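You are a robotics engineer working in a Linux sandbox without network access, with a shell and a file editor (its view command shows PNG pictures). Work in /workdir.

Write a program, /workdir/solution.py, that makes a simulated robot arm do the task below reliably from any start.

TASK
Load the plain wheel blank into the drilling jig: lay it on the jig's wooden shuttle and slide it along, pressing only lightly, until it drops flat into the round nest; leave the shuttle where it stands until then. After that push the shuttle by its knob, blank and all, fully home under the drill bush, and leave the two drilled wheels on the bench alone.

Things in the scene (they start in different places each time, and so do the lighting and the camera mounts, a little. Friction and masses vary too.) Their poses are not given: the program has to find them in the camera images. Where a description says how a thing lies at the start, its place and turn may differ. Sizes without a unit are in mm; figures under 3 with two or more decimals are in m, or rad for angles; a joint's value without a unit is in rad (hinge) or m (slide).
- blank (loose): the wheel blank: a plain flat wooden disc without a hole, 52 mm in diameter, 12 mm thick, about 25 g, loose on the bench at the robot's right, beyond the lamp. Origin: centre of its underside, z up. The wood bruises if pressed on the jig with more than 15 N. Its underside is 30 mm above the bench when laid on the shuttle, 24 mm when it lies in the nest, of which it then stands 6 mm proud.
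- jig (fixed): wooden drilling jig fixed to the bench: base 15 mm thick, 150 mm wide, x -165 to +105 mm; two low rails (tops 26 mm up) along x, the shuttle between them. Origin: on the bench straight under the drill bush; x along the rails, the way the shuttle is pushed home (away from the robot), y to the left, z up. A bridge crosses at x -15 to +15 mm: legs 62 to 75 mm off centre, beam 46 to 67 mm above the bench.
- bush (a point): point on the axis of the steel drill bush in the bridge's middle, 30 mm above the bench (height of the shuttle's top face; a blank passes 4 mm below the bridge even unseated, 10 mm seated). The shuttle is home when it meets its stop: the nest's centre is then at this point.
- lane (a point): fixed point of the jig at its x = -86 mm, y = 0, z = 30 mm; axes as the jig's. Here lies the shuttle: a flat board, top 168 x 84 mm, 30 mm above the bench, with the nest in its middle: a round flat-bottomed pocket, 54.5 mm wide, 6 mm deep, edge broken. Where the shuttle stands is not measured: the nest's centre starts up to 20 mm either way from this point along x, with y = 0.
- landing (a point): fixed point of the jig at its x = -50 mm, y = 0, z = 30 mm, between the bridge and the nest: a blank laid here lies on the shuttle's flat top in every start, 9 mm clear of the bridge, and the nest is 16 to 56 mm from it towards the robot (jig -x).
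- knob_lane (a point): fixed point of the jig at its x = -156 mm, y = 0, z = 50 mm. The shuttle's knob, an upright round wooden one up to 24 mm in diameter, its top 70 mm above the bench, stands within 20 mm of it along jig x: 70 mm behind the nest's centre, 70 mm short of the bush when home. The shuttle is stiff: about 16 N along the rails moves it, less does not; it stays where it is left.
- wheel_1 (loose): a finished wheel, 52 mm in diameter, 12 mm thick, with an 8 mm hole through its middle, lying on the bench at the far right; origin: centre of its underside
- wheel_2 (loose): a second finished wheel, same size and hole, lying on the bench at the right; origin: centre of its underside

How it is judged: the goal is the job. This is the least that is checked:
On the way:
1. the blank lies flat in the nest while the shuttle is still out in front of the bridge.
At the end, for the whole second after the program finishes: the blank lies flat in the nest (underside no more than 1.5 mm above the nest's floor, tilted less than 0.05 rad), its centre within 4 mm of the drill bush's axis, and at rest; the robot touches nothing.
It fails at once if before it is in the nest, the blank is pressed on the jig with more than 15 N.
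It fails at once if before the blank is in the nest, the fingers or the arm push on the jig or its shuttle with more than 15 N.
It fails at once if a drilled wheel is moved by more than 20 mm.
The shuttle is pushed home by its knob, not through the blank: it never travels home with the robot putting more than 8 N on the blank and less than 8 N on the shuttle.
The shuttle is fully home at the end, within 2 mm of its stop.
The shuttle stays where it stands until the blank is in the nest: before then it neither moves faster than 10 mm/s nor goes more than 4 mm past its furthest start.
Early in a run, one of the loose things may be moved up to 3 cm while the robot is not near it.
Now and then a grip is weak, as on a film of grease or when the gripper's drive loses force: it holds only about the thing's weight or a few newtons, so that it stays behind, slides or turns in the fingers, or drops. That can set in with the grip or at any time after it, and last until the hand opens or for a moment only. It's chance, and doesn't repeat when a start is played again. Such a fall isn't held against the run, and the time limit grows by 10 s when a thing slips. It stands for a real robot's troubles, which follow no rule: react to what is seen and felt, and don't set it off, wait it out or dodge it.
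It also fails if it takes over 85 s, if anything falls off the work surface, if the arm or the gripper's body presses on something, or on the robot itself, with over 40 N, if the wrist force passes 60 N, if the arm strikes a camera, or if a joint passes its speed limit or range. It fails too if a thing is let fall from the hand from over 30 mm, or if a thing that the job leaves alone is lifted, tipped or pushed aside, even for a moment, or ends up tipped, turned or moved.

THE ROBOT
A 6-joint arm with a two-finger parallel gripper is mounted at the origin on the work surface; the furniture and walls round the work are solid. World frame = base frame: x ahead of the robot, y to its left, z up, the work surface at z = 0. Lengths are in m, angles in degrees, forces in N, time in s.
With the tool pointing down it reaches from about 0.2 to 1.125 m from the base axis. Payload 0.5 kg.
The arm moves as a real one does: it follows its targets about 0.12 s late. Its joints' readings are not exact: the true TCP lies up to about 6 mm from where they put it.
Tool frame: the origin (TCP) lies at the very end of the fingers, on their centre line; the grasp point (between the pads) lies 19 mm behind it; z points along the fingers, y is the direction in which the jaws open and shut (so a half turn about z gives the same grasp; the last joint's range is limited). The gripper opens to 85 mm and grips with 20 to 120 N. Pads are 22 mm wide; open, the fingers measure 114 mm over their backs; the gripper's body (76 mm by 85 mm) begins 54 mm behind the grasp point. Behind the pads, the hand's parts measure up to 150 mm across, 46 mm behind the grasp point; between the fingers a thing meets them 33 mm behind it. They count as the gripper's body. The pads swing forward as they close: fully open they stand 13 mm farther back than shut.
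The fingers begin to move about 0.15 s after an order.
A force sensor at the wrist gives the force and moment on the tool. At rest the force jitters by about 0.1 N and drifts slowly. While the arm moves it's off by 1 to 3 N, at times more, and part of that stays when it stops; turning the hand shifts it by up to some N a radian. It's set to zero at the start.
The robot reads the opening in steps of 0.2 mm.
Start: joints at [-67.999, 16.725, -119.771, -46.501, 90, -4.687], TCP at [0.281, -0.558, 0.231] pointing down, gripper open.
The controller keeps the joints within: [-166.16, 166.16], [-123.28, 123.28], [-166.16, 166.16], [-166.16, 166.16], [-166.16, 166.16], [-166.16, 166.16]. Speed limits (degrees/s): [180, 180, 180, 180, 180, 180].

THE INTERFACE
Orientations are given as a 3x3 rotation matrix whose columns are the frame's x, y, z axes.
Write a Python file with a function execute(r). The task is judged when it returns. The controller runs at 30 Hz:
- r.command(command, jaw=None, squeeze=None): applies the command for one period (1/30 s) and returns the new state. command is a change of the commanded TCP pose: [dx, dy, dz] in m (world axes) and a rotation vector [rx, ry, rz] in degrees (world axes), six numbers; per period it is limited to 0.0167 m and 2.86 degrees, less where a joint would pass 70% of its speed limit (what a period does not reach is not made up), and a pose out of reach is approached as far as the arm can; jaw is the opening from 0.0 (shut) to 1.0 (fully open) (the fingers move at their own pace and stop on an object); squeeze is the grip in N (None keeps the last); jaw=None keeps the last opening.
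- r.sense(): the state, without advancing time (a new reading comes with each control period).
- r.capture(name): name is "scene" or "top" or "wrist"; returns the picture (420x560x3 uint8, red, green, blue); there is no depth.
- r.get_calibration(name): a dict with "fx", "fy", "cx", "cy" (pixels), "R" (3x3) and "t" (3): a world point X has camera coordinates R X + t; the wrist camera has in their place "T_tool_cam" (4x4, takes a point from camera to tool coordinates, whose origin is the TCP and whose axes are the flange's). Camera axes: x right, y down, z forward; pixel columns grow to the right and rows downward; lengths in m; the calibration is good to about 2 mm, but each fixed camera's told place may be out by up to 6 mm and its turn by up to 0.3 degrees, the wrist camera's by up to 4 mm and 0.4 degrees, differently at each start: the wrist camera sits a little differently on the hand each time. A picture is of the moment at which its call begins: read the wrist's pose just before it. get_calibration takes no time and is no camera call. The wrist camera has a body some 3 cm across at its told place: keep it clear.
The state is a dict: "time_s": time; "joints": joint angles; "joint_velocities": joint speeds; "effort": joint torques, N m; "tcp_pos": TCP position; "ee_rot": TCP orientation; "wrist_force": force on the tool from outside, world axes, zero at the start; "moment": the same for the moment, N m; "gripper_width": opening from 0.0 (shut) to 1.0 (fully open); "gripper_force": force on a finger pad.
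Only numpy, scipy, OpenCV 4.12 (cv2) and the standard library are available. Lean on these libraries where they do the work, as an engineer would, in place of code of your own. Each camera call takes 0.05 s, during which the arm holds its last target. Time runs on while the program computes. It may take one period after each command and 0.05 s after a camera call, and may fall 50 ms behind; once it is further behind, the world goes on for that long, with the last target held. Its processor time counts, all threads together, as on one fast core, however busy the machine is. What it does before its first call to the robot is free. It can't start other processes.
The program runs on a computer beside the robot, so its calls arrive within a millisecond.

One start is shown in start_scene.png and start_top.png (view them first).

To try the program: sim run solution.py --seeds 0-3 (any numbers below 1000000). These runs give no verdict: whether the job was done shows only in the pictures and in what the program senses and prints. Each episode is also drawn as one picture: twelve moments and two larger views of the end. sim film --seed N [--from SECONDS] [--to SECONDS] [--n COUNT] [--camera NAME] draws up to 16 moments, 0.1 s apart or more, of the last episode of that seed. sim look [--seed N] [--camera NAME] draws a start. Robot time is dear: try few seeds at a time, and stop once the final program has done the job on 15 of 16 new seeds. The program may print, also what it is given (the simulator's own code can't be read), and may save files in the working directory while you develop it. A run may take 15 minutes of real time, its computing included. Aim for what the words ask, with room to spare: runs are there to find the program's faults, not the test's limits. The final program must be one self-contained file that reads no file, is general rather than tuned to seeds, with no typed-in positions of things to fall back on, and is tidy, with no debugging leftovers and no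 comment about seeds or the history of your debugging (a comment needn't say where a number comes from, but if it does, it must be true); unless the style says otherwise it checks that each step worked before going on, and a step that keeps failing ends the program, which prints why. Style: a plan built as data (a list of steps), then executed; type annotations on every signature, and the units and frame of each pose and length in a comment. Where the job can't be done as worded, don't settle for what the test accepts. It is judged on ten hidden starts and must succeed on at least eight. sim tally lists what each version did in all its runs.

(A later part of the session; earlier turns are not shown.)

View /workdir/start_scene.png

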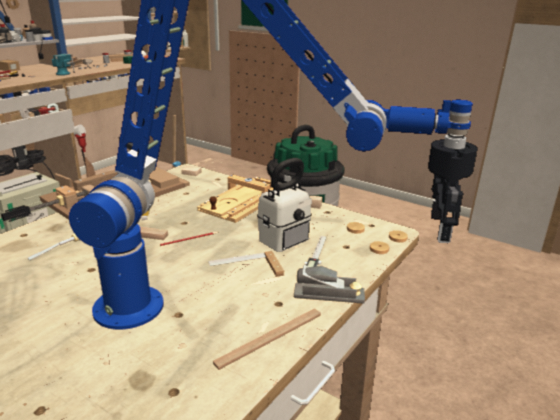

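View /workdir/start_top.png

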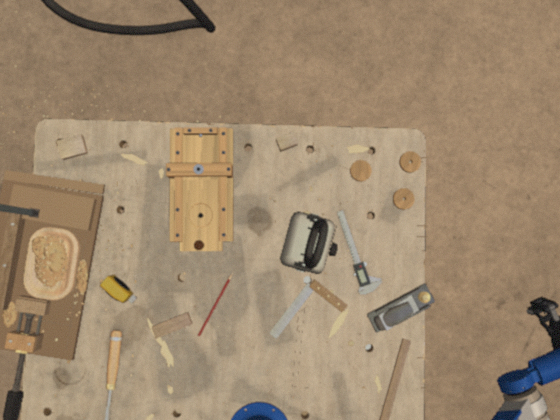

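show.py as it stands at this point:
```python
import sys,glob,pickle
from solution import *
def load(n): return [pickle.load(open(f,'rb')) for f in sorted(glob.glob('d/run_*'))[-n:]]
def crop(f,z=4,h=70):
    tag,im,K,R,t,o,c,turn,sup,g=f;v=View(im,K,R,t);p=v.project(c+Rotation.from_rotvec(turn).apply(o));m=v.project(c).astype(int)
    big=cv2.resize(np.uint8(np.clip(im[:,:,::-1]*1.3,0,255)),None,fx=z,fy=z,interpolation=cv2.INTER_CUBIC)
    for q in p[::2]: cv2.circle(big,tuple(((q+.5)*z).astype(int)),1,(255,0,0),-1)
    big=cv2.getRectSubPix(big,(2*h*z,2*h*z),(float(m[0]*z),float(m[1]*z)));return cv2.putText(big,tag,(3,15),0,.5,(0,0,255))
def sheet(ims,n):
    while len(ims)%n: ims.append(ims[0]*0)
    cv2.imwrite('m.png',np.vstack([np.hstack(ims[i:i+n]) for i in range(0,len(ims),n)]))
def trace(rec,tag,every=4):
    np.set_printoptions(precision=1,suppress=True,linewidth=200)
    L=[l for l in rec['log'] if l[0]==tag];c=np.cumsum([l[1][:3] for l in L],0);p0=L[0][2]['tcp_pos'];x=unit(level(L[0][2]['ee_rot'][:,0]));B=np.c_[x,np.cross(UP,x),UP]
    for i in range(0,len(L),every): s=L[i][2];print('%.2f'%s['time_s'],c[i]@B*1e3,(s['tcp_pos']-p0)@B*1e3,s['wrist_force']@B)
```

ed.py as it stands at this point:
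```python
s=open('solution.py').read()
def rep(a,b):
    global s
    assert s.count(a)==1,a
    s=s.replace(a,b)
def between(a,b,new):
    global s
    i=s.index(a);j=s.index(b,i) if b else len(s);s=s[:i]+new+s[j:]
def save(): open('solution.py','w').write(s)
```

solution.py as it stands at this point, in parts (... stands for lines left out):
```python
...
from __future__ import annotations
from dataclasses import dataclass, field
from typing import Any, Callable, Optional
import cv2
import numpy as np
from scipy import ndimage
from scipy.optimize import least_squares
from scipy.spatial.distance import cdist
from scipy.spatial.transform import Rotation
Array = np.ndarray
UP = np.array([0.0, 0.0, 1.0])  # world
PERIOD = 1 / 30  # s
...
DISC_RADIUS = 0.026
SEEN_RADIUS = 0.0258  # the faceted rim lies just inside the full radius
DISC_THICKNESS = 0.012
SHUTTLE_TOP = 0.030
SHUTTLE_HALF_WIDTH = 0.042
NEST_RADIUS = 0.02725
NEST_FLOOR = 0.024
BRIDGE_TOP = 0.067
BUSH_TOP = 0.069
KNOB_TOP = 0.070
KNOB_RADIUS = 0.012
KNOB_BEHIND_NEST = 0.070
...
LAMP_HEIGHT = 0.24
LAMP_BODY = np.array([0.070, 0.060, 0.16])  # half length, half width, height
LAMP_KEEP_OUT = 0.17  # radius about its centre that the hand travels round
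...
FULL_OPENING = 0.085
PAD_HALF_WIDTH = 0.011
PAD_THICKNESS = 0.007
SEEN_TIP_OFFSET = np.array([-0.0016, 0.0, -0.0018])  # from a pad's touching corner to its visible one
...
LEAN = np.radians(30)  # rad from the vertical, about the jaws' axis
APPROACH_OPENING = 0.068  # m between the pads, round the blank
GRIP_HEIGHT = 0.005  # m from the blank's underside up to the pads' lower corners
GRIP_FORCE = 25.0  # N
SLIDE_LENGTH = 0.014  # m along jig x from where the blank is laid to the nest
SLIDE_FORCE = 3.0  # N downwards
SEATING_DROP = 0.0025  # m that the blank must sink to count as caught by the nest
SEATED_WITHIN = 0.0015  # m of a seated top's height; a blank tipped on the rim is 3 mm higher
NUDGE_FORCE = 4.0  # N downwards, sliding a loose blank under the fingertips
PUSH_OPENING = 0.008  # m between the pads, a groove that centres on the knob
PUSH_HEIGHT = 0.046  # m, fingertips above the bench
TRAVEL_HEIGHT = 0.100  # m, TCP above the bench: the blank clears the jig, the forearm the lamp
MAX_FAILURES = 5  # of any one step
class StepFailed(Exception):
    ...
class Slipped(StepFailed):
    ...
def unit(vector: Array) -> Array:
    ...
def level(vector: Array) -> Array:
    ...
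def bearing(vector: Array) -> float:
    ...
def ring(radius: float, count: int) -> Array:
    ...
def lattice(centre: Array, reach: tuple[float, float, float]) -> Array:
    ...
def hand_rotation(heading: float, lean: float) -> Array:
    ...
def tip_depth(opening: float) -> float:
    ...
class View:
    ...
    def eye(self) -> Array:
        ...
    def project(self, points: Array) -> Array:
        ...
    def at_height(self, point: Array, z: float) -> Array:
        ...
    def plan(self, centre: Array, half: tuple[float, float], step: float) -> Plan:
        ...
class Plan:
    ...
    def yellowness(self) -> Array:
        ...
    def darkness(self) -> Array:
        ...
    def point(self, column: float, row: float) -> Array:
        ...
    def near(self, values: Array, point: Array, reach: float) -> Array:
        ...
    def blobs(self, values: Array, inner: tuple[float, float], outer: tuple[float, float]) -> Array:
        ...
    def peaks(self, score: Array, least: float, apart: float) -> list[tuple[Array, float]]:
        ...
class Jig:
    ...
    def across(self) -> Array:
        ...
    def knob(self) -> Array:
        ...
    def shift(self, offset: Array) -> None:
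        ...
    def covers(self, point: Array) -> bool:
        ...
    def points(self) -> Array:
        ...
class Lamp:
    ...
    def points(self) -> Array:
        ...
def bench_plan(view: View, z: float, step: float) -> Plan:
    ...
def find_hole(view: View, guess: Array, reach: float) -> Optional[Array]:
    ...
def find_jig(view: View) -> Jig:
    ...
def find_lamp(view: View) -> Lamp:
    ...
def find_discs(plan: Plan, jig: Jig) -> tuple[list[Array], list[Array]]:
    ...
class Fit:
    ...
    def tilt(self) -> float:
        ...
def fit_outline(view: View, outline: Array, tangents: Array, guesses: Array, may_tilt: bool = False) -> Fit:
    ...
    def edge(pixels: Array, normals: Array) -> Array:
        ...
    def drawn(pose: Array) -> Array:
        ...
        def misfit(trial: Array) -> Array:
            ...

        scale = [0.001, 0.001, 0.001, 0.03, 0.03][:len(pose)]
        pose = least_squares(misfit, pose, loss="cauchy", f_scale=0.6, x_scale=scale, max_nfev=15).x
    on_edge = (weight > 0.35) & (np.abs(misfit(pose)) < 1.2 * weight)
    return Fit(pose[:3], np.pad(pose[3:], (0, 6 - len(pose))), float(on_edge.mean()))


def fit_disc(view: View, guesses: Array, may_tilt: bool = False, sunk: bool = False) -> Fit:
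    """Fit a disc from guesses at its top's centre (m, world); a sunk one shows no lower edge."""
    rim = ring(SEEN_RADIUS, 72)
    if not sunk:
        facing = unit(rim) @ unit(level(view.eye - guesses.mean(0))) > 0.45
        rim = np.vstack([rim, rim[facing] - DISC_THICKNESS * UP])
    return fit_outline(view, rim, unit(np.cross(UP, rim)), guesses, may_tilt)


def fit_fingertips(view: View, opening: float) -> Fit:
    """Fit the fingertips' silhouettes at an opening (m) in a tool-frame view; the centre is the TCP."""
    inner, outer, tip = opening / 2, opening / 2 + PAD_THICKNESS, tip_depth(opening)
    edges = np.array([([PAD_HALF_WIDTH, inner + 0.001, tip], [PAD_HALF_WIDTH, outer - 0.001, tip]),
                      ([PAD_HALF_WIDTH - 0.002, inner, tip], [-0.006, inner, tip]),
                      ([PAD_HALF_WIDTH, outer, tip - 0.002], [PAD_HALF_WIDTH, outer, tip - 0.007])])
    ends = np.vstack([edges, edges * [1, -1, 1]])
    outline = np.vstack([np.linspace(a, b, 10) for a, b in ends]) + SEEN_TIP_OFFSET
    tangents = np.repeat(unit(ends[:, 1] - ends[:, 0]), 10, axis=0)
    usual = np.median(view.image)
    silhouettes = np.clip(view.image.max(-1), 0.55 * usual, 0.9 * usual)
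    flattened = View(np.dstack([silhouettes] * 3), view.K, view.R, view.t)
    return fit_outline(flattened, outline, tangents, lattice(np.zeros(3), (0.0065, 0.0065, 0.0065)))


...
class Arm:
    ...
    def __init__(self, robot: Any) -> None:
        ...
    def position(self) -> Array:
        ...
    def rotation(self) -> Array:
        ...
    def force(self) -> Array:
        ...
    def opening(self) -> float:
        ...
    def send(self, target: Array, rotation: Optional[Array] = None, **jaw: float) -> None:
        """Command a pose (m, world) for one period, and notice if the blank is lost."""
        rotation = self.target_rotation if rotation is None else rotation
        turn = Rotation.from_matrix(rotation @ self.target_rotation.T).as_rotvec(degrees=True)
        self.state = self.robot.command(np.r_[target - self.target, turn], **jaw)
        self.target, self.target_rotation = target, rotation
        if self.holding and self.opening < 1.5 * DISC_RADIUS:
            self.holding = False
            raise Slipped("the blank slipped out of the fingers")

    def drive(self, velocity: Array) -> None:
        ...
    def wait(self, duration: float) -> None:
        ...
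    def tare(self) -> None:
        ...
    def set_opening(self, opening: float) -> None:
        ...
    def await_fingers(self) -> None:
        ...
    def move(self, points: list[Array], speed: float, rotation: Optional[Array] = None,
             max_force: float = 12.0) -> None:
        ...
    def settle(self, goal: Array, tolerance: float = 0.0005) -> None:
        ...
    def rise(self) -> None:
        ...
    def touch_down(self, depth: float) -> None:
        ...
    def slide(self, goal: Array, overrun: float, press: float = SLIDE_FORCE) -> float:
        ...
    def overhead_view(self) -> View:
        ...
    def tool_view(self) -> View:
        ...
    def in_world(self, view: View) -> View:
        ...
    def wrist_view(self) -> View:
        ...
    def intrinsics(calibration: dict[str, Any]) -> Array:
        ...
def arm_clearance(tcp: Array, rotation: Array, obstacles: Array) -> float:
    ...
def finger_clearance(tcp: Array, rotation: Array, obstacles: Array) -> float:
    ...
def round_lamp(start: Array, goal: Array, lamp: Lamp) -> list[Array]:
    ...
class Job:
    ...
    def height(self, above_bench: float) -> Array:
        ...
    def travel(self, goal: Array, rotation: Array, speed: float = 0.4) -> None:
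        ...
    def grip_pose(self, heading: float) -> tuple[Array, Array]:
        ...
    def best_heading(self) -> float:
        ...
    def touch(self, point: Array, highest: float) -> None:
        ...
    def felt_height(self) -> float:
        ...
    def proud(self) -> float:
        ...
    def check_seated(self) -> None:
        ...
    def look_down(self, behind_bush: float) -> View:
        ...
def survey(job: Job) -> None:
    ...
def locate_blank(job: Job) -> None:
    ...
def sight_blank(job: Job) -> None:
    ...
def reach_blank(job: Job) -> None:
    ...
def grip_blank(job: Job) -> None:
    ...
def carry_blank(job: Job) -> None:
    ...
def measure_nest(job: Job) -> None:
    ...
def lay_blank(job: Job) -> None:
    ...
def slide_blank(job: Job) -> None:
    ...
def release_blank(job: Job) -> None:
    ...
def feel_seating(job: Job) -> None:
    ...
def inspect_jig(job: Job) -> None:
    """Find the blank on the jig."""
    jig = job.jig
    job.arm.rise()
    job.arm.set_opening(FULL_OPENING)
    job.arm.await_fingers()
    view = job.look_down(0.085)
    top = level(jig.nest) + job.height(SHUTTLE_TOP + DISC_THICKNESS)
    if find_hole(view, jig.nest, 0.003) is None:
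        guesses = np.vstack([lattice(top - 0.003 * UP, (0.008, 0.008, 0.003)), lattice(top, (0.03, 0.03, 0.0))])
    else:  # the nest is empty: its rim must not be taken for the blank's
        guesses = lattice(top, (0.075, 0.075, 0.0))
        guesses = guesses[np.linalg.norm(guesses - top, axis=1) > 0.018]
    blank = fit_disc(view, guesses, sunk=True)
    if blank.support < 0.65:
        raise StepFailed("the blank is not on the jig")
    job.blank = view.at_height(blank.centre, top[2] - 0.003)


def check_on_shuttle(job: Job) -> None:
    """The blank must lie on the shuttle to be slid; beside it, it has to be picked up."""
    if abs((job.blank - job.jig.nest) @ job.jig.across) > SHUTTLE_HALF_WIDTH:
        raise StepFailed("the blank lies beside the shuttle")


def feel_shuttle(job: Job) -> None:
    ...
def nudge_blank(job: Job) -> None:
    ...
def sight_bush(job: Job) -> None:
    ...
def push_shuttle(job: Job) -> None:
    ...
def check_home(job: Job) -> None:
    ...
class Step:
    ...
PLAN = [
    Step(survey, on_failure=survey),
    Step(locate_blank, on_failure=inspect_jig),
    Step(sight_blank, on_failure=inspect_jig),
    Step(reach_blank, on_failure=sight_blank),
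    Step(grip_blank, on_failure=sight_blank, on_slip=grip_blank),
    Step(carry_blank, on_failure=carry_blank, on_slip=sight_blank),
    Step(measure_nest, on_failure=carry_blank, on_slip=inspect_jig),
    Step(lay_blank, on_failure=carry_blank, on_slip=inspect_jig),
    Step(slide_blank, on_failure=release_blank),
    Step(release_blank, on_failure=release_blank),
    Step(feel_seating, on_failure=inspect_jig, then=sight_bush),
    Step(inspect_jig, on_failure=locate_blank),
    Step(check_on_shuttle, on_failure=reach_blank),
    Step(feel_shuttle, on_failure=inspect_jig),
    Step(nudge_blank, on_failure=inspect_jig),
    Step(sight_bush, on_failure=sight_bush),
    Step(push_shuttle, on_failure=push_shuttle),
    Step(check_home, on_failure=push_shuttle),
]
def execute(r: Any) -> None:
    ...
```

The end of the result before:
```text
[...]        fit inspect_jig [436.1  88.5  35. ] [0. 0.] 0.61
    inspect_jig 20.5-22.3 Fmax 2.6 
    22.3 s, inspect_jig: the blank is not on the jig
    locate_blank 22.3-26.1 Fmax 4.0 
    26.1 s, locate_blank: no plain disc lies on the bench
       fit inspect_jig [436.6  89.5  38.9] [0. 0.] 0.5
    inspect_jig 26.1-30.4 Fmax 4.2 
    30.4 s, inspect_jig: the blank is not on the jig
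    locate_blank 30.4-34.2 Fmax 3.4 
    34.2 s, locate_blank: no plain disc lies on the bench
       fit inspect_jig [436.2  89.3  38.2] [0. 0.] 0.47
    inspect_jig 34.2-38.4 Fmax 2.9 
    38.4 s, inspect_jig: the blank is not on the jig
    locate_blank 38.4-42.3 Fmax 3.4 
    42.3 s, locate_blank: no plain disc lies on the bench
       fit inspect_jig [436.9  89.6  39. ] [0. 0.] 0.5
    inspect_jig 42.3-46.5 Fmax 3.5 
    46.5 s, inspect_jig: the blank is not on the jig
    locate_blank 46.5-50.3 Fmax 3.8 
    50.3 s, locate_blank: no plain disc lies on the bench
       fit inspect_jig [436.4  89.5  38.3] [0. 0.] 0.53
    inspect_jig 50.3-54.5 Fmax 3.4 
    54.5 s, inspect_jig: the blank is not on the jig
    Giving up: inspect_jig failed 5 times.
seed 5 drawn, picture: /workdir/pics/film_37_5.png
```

```bash
cd /workdir; sim film --seed 5 --from 13.6 --to 16.0 --n 12 --camera wrist; python3 -c "
from show import *
r=load(1)[0]
fs=[f for f in r['fits'] if f[0]=='inspect_jig'][:2]
sheet([crop(f,2,210) for f in fs],2)
np.set_printoptions(precision=1,suppress=True)
for l in r['log']:
  s=l[2]
  if 14.0<s['time_s']<15.1: print(l[0],'%.2f'%s['time_s'],s['tcp_pos']*1e3,s['wrist_force'],round(s['gripper_width']*85,1),round(s['gripper_force'],1))
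"
```

View /workdir/m.png

View /workdir/pics/film_37_5.png

```text
picture: /workdir/pics/part_1_5.png
lay_blank 14.03 [461.9 160.8  53.4] [ 0.2 -0.3  0.2] 60.6 0.0
lay_blank 14.07 [461.9 160.8  53.4] [ 0.3 -0.5  0.2] 63.4 0.0
lay_blank 14.10 [461.9 160.8  53.4] [ 0.1 -0.4  0.3] 63.8 0.0
lay_blank 14.13 [462.  160.8  53.4] [ 0.3 -0.4  0.2] 63.8 0.0
lay_blank 14.17 [462.  160.8  53.4] [ 0.2 -0.4  0.3] 63.8 0.0
lay_blank 14.20 [462.  160.8  53.4] [ 0.2 -0.4  0.3] 63.8 0.0
lay_blank 14.23 [462.  160.8  53.4] [ 0.3 -0.4  0.3] 63.8 0.0
lay_blank 14.27 [462.  160.8  53.4] [ 0.2 -0.5  0.3] 63.8 0.0
lay_blank 14.30 [462.1 160.8  53.4] [ 0.1 -0.4  0.3] 63.8 0.0
lay_blank 14.33 [462.5 160.9  53.1] [ 0.6 -0.3  0.7] 63.8 0.0
lay_blank 14.37 [462.8 160.9  52.4] [ 0.5 -0.5  0.3] 62.3 0.0
lay_blank 14.40 [462.8 160.9  51.3] [ 0.7 -0.6  0.7] 58.0 0.0
lay_blank 14.43 [462.6 160.9  49.9] [ 0.9 -0.5  0.3] 53.1 0.0
lay_blank 14.47 [462.4 160.8  48.4] [ 0.4 -0.4 -0.1] 48.1 0.0
lay_blank 14.50 [462.2 160.8  47. ] [ 0.2 -0.5  0.2] 43.3 0.0
lay_blank 14.53 [462.  160.8  45.6] [-0.  -0.1  0.2] 38.1 0.0
inspect_jig 14.57 [461.9 160.8  44.4] [ 0.6 -0.5  0. ] 33.1 0.0
inspect_jig 14.60 [461.8 160.8  43.3] [ 0.2 -0.6  1.2] 28.1 1.1
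inspect_jig 14.63 [462.3 160.9  43.2] [ 0.6 -0.4 12.4] 23.3 6.0
inspect_jig 14.67 [462.5 160.9  43.3] [ 1.2 -0.2 15.1] 18.3 7.6
inspect_jig 14.70 [462.6 160.9  43.4] [ 2.  -1.3 14.6] 13.3 7.6
inspect_jig 14.73 [462.2 160.8  43.7] [2.7 0.9 4.5] 8.3 2.0
inspect_jig 14.77 [460.6 160.5  44.4] [-0.3 -0.2 -1. ] 3.3 0.0
inspect_jig 14.80 [459.2 160.3  46.1] [ 0.4 -0.9 -1.2] 0.3 0.0
inspect_jig 14.83 [458.  160.1  48.7] [ 0.1 -1.1 -0.3] 0.0 0.0
inspect_jig 14.87 [457.1 160.   52.3] [ 0.5 -0.8 -0.4] 0.0 0.0
inspect_jig 14.90 [456.4 159.9  56.5] [-0.4 -1.2 -1.8] 0.0 0.0
inspect_jig 14.93 [456.3 159.8  61.3] [ 0.2 -0.6 -0.4] 0.0 0.0
inspect_jig 14.97 [456.5 159.9  66.2] [ 0.8 -0.2  0. ] 0.0 0.0
inspect_jig 15.00 [456.8 159.9  71. ] [1.4 0.7 0. ] 0.0 0.0
inspect_jig 15.03 [457.1 160.   75.8] [0.5 1.1 0.2] 0.0 0.0
inspect_jig 15.07 [457.4 160.   80.2] [0.3 0.7 0.2] 0.0 0.0
```

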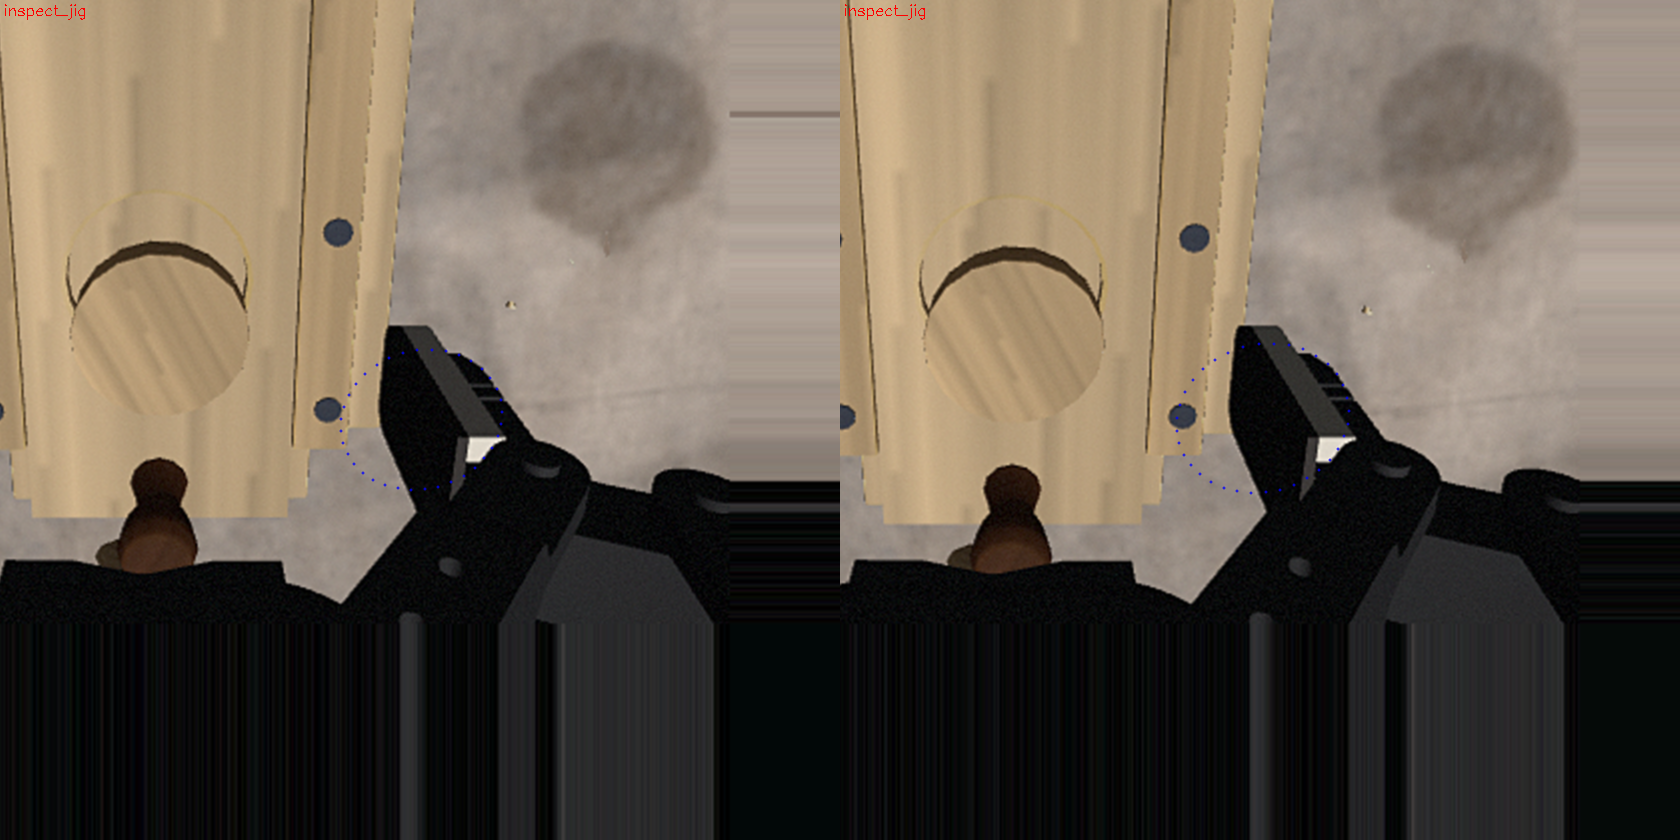

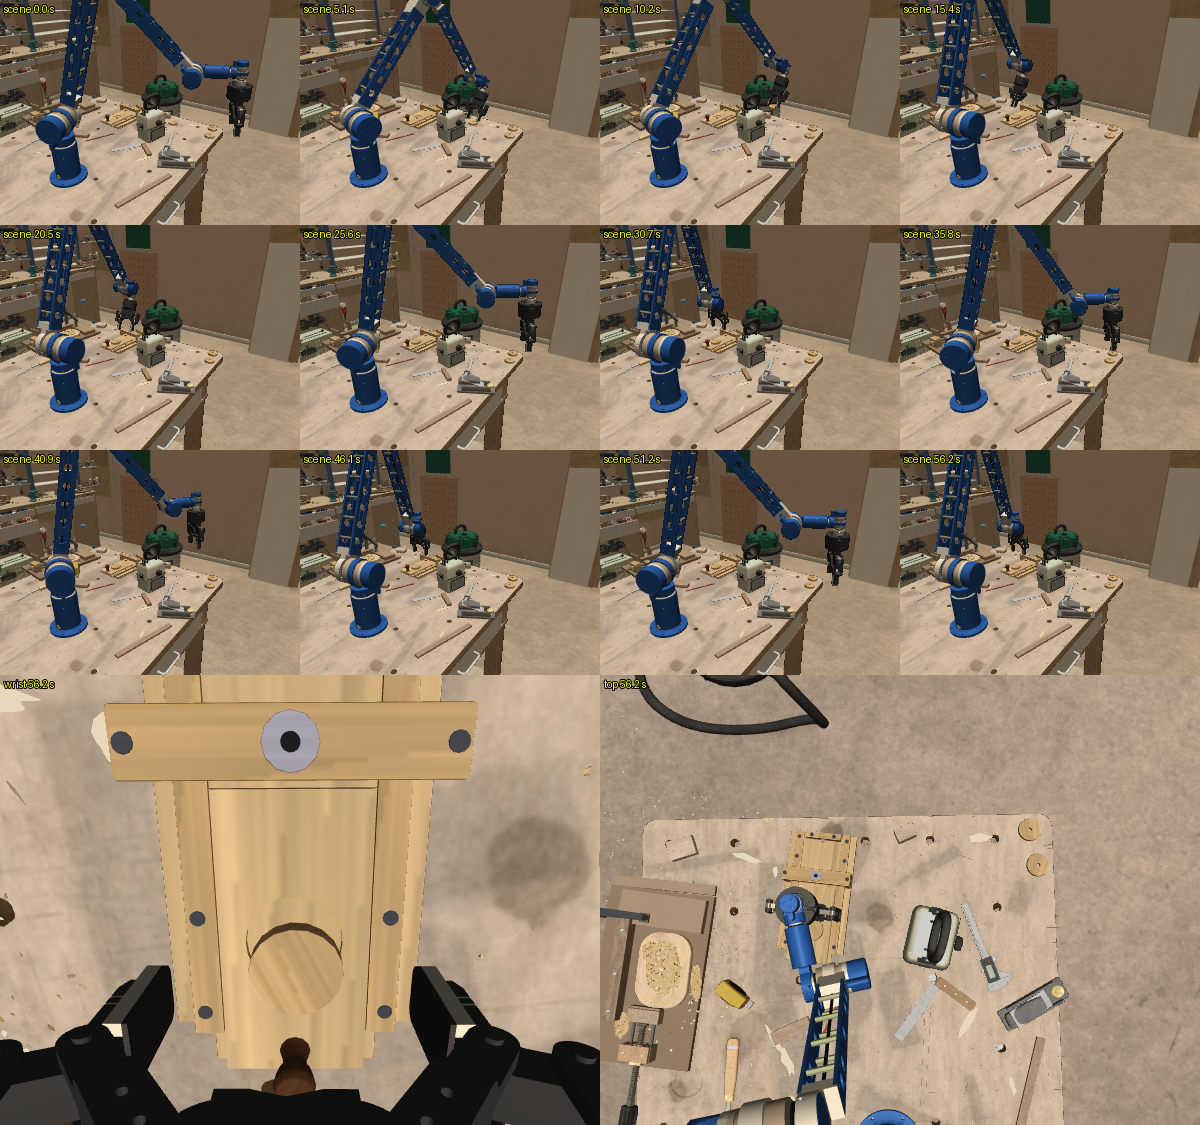

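```bash
cd /workdir; python3 - <<'E'
from ed import *
between("def fit_disc","def fit_fingertips",'''def fit_disc(view: View, guesses: Array, may_tilt: bool = False) -> Fit:
    """Fit a disc's upper rim and the near part of its lower one, from guesses at its top's centre (m, world)."""
    rim = ring(SEEN_RADIUS, 72)
    facing = unit(rim) @ unit(level(view.eye - guesses.mean(0))) > 0.45
    rim = np.vstack([rim, rim[facing] - DISC_THICKNESS * UP])
    return fit_outline(view, rim, unit(np.cross(UP, rim)), guesses, may_tilt)


def find_shaded_side(view: View, guesses: Array) -> Optional[Array]:
    """Which guess at a disc's top centre (m, world) shows its side as a dark crescent, if any.

    This finds the blank on the jig, where its top may be of the very colour of the wood round it.
    """
    darkness = -np.log(view.image.astype(np.float32).mean(-1) + 8)
    outward = ring(1.0, 72)
    outward = outward[outward @ unit(level(view.eye - guesses.mean(0))) > 0.55]

    def shade(beyond_rim: float, below_top: float) -> Array:
        """The darkness along an arc that is offset (m) from each guess's upper rim."""
        arc = (SEEN_RADIUS + beyond_rim) * outward - below_top * UP
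        return cv2.remap(darkness, view.project(guesses[:, None] + arc).astype(np.float32), None, cv2.INTER_LINEAR)

    side = (shade(0.0, 0.003) + shade(0.0, 0.006)) / 2
    contrast = side - np.maximum(shade(-0.0015, 0.0), shade(0.003, DISC_THICKNESS))
    score = np.sort(contrast, axis=1)[:, :3 * len(outward) // 4].mean(1)
    return guesses[score.argmax()] if score.max() > 0.15 else None


''')
between("    top = level(jig.nest) + job.height(SHUTTLE_TOP + DISC_THICKNESS)\n    if find_hole","def check_on_shuttle",'''    top = level(jig.nest) + job.height(SHUTTLE_TOP + DISC_THICKNESS - 0.002)
    blank = find_shaded_side(view, lattice(top, (0.08, 0.08, 0.0)))
    if blank is None:
        raise StepFailed("the blank is not on the jig")
    job.blank = blank


''')
rep('''        if self.holding and self.opening < 1.5 * DISC_RADIUS:
            self.holding = False
''','''        if self.holding and self.opening < 2 * DISC_RADIUS - 0.006:
            self.holding = False
            for _ in range(2):  # up at once, lest the closing fingers come down on it
                self.send(self.target + 0.009 * UP)
''')
save()
E
cat > t5.py <<'E'
from show import *
import solution
src=open('solution.py').read().replace("return guesses[score.argmax()] if score.max() > 0.15 else None","return guesses[score.argmax()],score.max()")
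import types,sys
m=types.ModuleType('m');sys.modules['m']=m;exec(src,m.__dict__)
ims=[]
for r in load(30):
  fs=[f for f in r['fits'] if f[0]=='inspect_jig']
  for f in fs[:2]:
    v=m.View(*f[1:5]);g,sc=m.find_shaded_side(v,lattice(np.r_[f[9][:2],.036],(.08,.08,0)))
    ims.append(crop(('%.2f'%sc,*f[1:5],ring(.0258,72),g,np.zeros(3),0,0),2,75))
sheet(ims,7)
E
python3 t5.py
```

View /workdir/m.png

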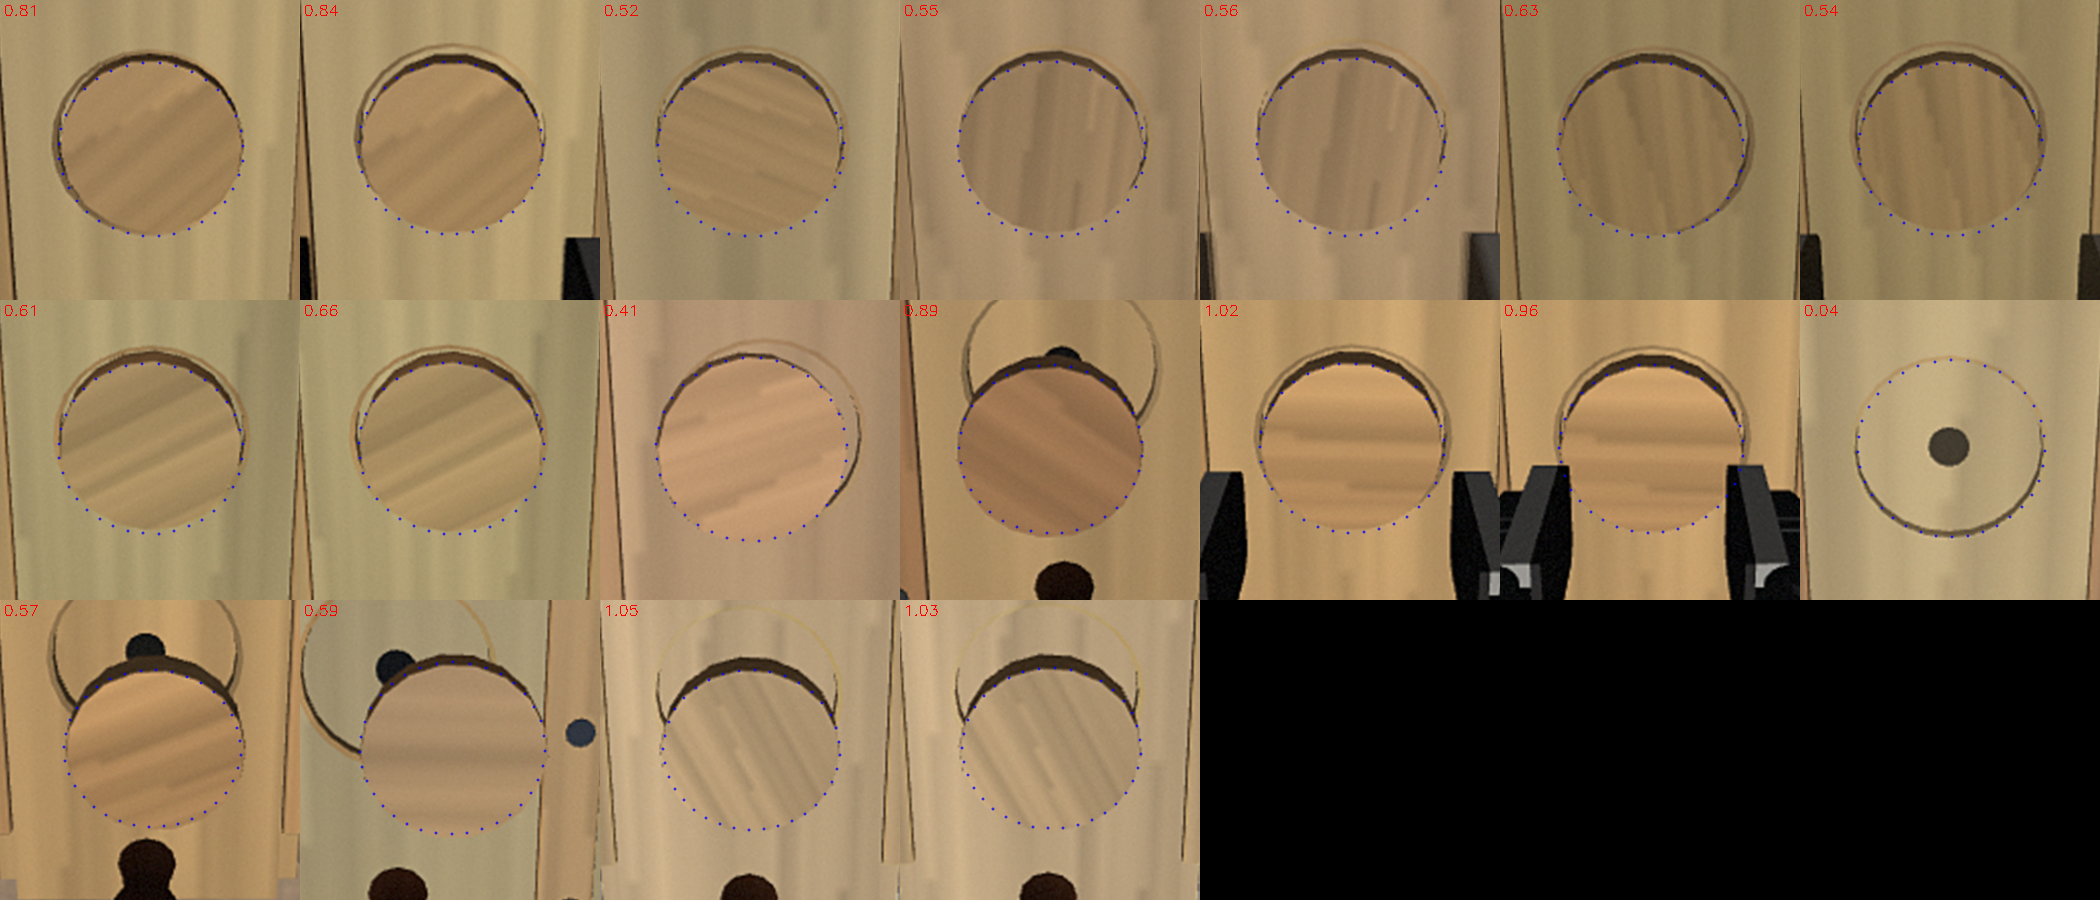

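```bash
cd /workdir; python3 - <<'E'
from ed import *
rep("    view = job.look_down(0.085)\n","    view = job.look_down(0.065)\n")
save()
E
t(){ (cat solution.py hook.py; sed "s/COND/$2/" drop.py) > devd.py; sim run devd.py --seeds $1 | grep -v '1 run'; }
t 5 "_REC['tag']=='lay_blank' and p[2]<0.06"; t 8 "p[1]>0.185"
```

```text
seed 5: ran (45.7 s, 0.33 s of it while the program computed)
  peaks (forces smoothed over 0.04 s; joint_speed as a share of its limit): {'wrist_N': 32.16, 'joint_speed': 0.41}
  printed:
    locate_blank 0.0-0.2 Fmax 0.2 
       fit sight_blank [ 638.6 -126.7    4.2] [0. 0.] 0.97
    sight_blank 0.2-3.0 Fmax 3.1 
       fit reach_blank [3.3 0.6 1. ] [0. 0.] 0.92
       fit reach_blank [ 635.9 -125.4    7. ] [0.4 0.5] 0.98
    reach_blank 3.0-7.7 Fmax 2.8 
    grip_blank 7.7-9.0 Fmax 2.8 bench -5.0
    carry_blank 9.0-12.2 Fmax 2.6 
       fit measure_nest [461.3 163.7 100.2] [0.2 0.5] 0.96
    measure_nest 12.2-12.5 Fmax 0.8 [ 5.5  0.1 -7.8][484.2 158.5  19. ]
    DROP at [463. 161.  60.]
    lay_blank 12.5-14.5 Fmax 1.5 
    14.5 s, lay_blank: the blank slipped out of the fingers
    inspect_jig 14.5-17.0 Fmax 3.1 
    feel_shuttle 17.0-21.6 Fmax 3.3 bench -3.8
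    nudge_blank 21.6-31.6 Fmax 6.8 off [-14.4  -2. ] h -0.2
    sight_bush 31.6-33.5 Fmax 5.1 
    push_shuttle 33.5-43.2 Fmax 32.5 short 0.0
       fit check_home [589.9 144.   55.3] [0. 0.] 0.97
    Done: the blank is seated and the shuttle is home.
    check_home 43.2-44.4 Fmax 1.7 [589.1 144.4  65.2]
seed 5 drawn, picture: /workdir/pics/film_38_5.png
seed 8: ran (58.31 s, 0.39 s of it while the program computed)
  peaks (forces smoothed over 0.04 s; joint_speed as a share of its limit): {'wrist_N': 32.78, 'joint_speed': 0.44}
  printed:
    locate_blank 0.0-0.2 Fmax 0.2 
       fit sight_blank [ 493.7 -281.5    8.8] [0. 0.] 1.0
       fit sight_blank [ 357.1 -151.5   19.2] [0. 0.] 0.56
    sight_blank 0.2-2.0 Fmax 3.8 
       fit reach_blank [-0.4 -1.8 -1.6] [0. 0.] 0.93
       fit reach_blank [ 493.4 -280.9    7.5] [0.5 0.4] 0.99
    reach_blank 2.0-6.2 Fmax 2.0 
    grip_blank 6.2-7.5 Fmax 9.0 bench -4.5
    DROP at [490. 188.  93.]
    carry_blank 7.5-12.4 Fmax 8.7 
    12.4 s, carry_blank: the blank slipped out of the fingers
    12.4 s, sight_blank: the blank is over the jig
    inspect_jig 12.4-14.4 Fmax 3.1 
    14.4 s, inspect_jig: the blank is not on the jig
    locate_blank 14.4-18.4 Fmax 3.7 
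       fit sight_blank [496.  127.2   7.5] [0. 0.] 1.0
    sight_blank 18.4-22.1 Fmax 3.9 
       fit reach_blank [496.2 130.8   7.9] [0.1 0.5] 0.99
    reach_blank 22.1-26.9 Fmax 2.6 
    grip_blank 26.9-28.2 Fmax 7.2 bench -4.5
    carry_blank 28.2-30.8 Fmax 6.9 
       fit measure_nest [470.4 246.1 101.5] [-0.3  0.4] 0.97
    measure_nest 30.8-31.1 Fmax 1.3 [ 6.   0.  -8.7][493.2 250.9  19.5]
    lay_blank 31.1-35.2 Fmax 2.3 
    slide_blank 35.2-39.4 Fmax 4.5 sunk 4.8 bench -4.1
    release_blank 39.4-39.9 Fmax 3.9 
    feel_seating 39.9-45.2 Fmax 2.0 off [0. 0.] h -0.0
    sight_bush 45.2-47.0 Fmax 2.6 
    push_shuttle 47.0-55.7 Fmax 32.1 short 0.0
       fit check_home [564.3 262.6  36.8] [0. 0.] 1.0
    Done: the blank is seated and the shuttle is home.
    check_home 55.7-56.9 Fmax 2.2 [565.  263.1  64.9]
seed 8 drawn, picture: /workdir/pics/film_39_8.png
```

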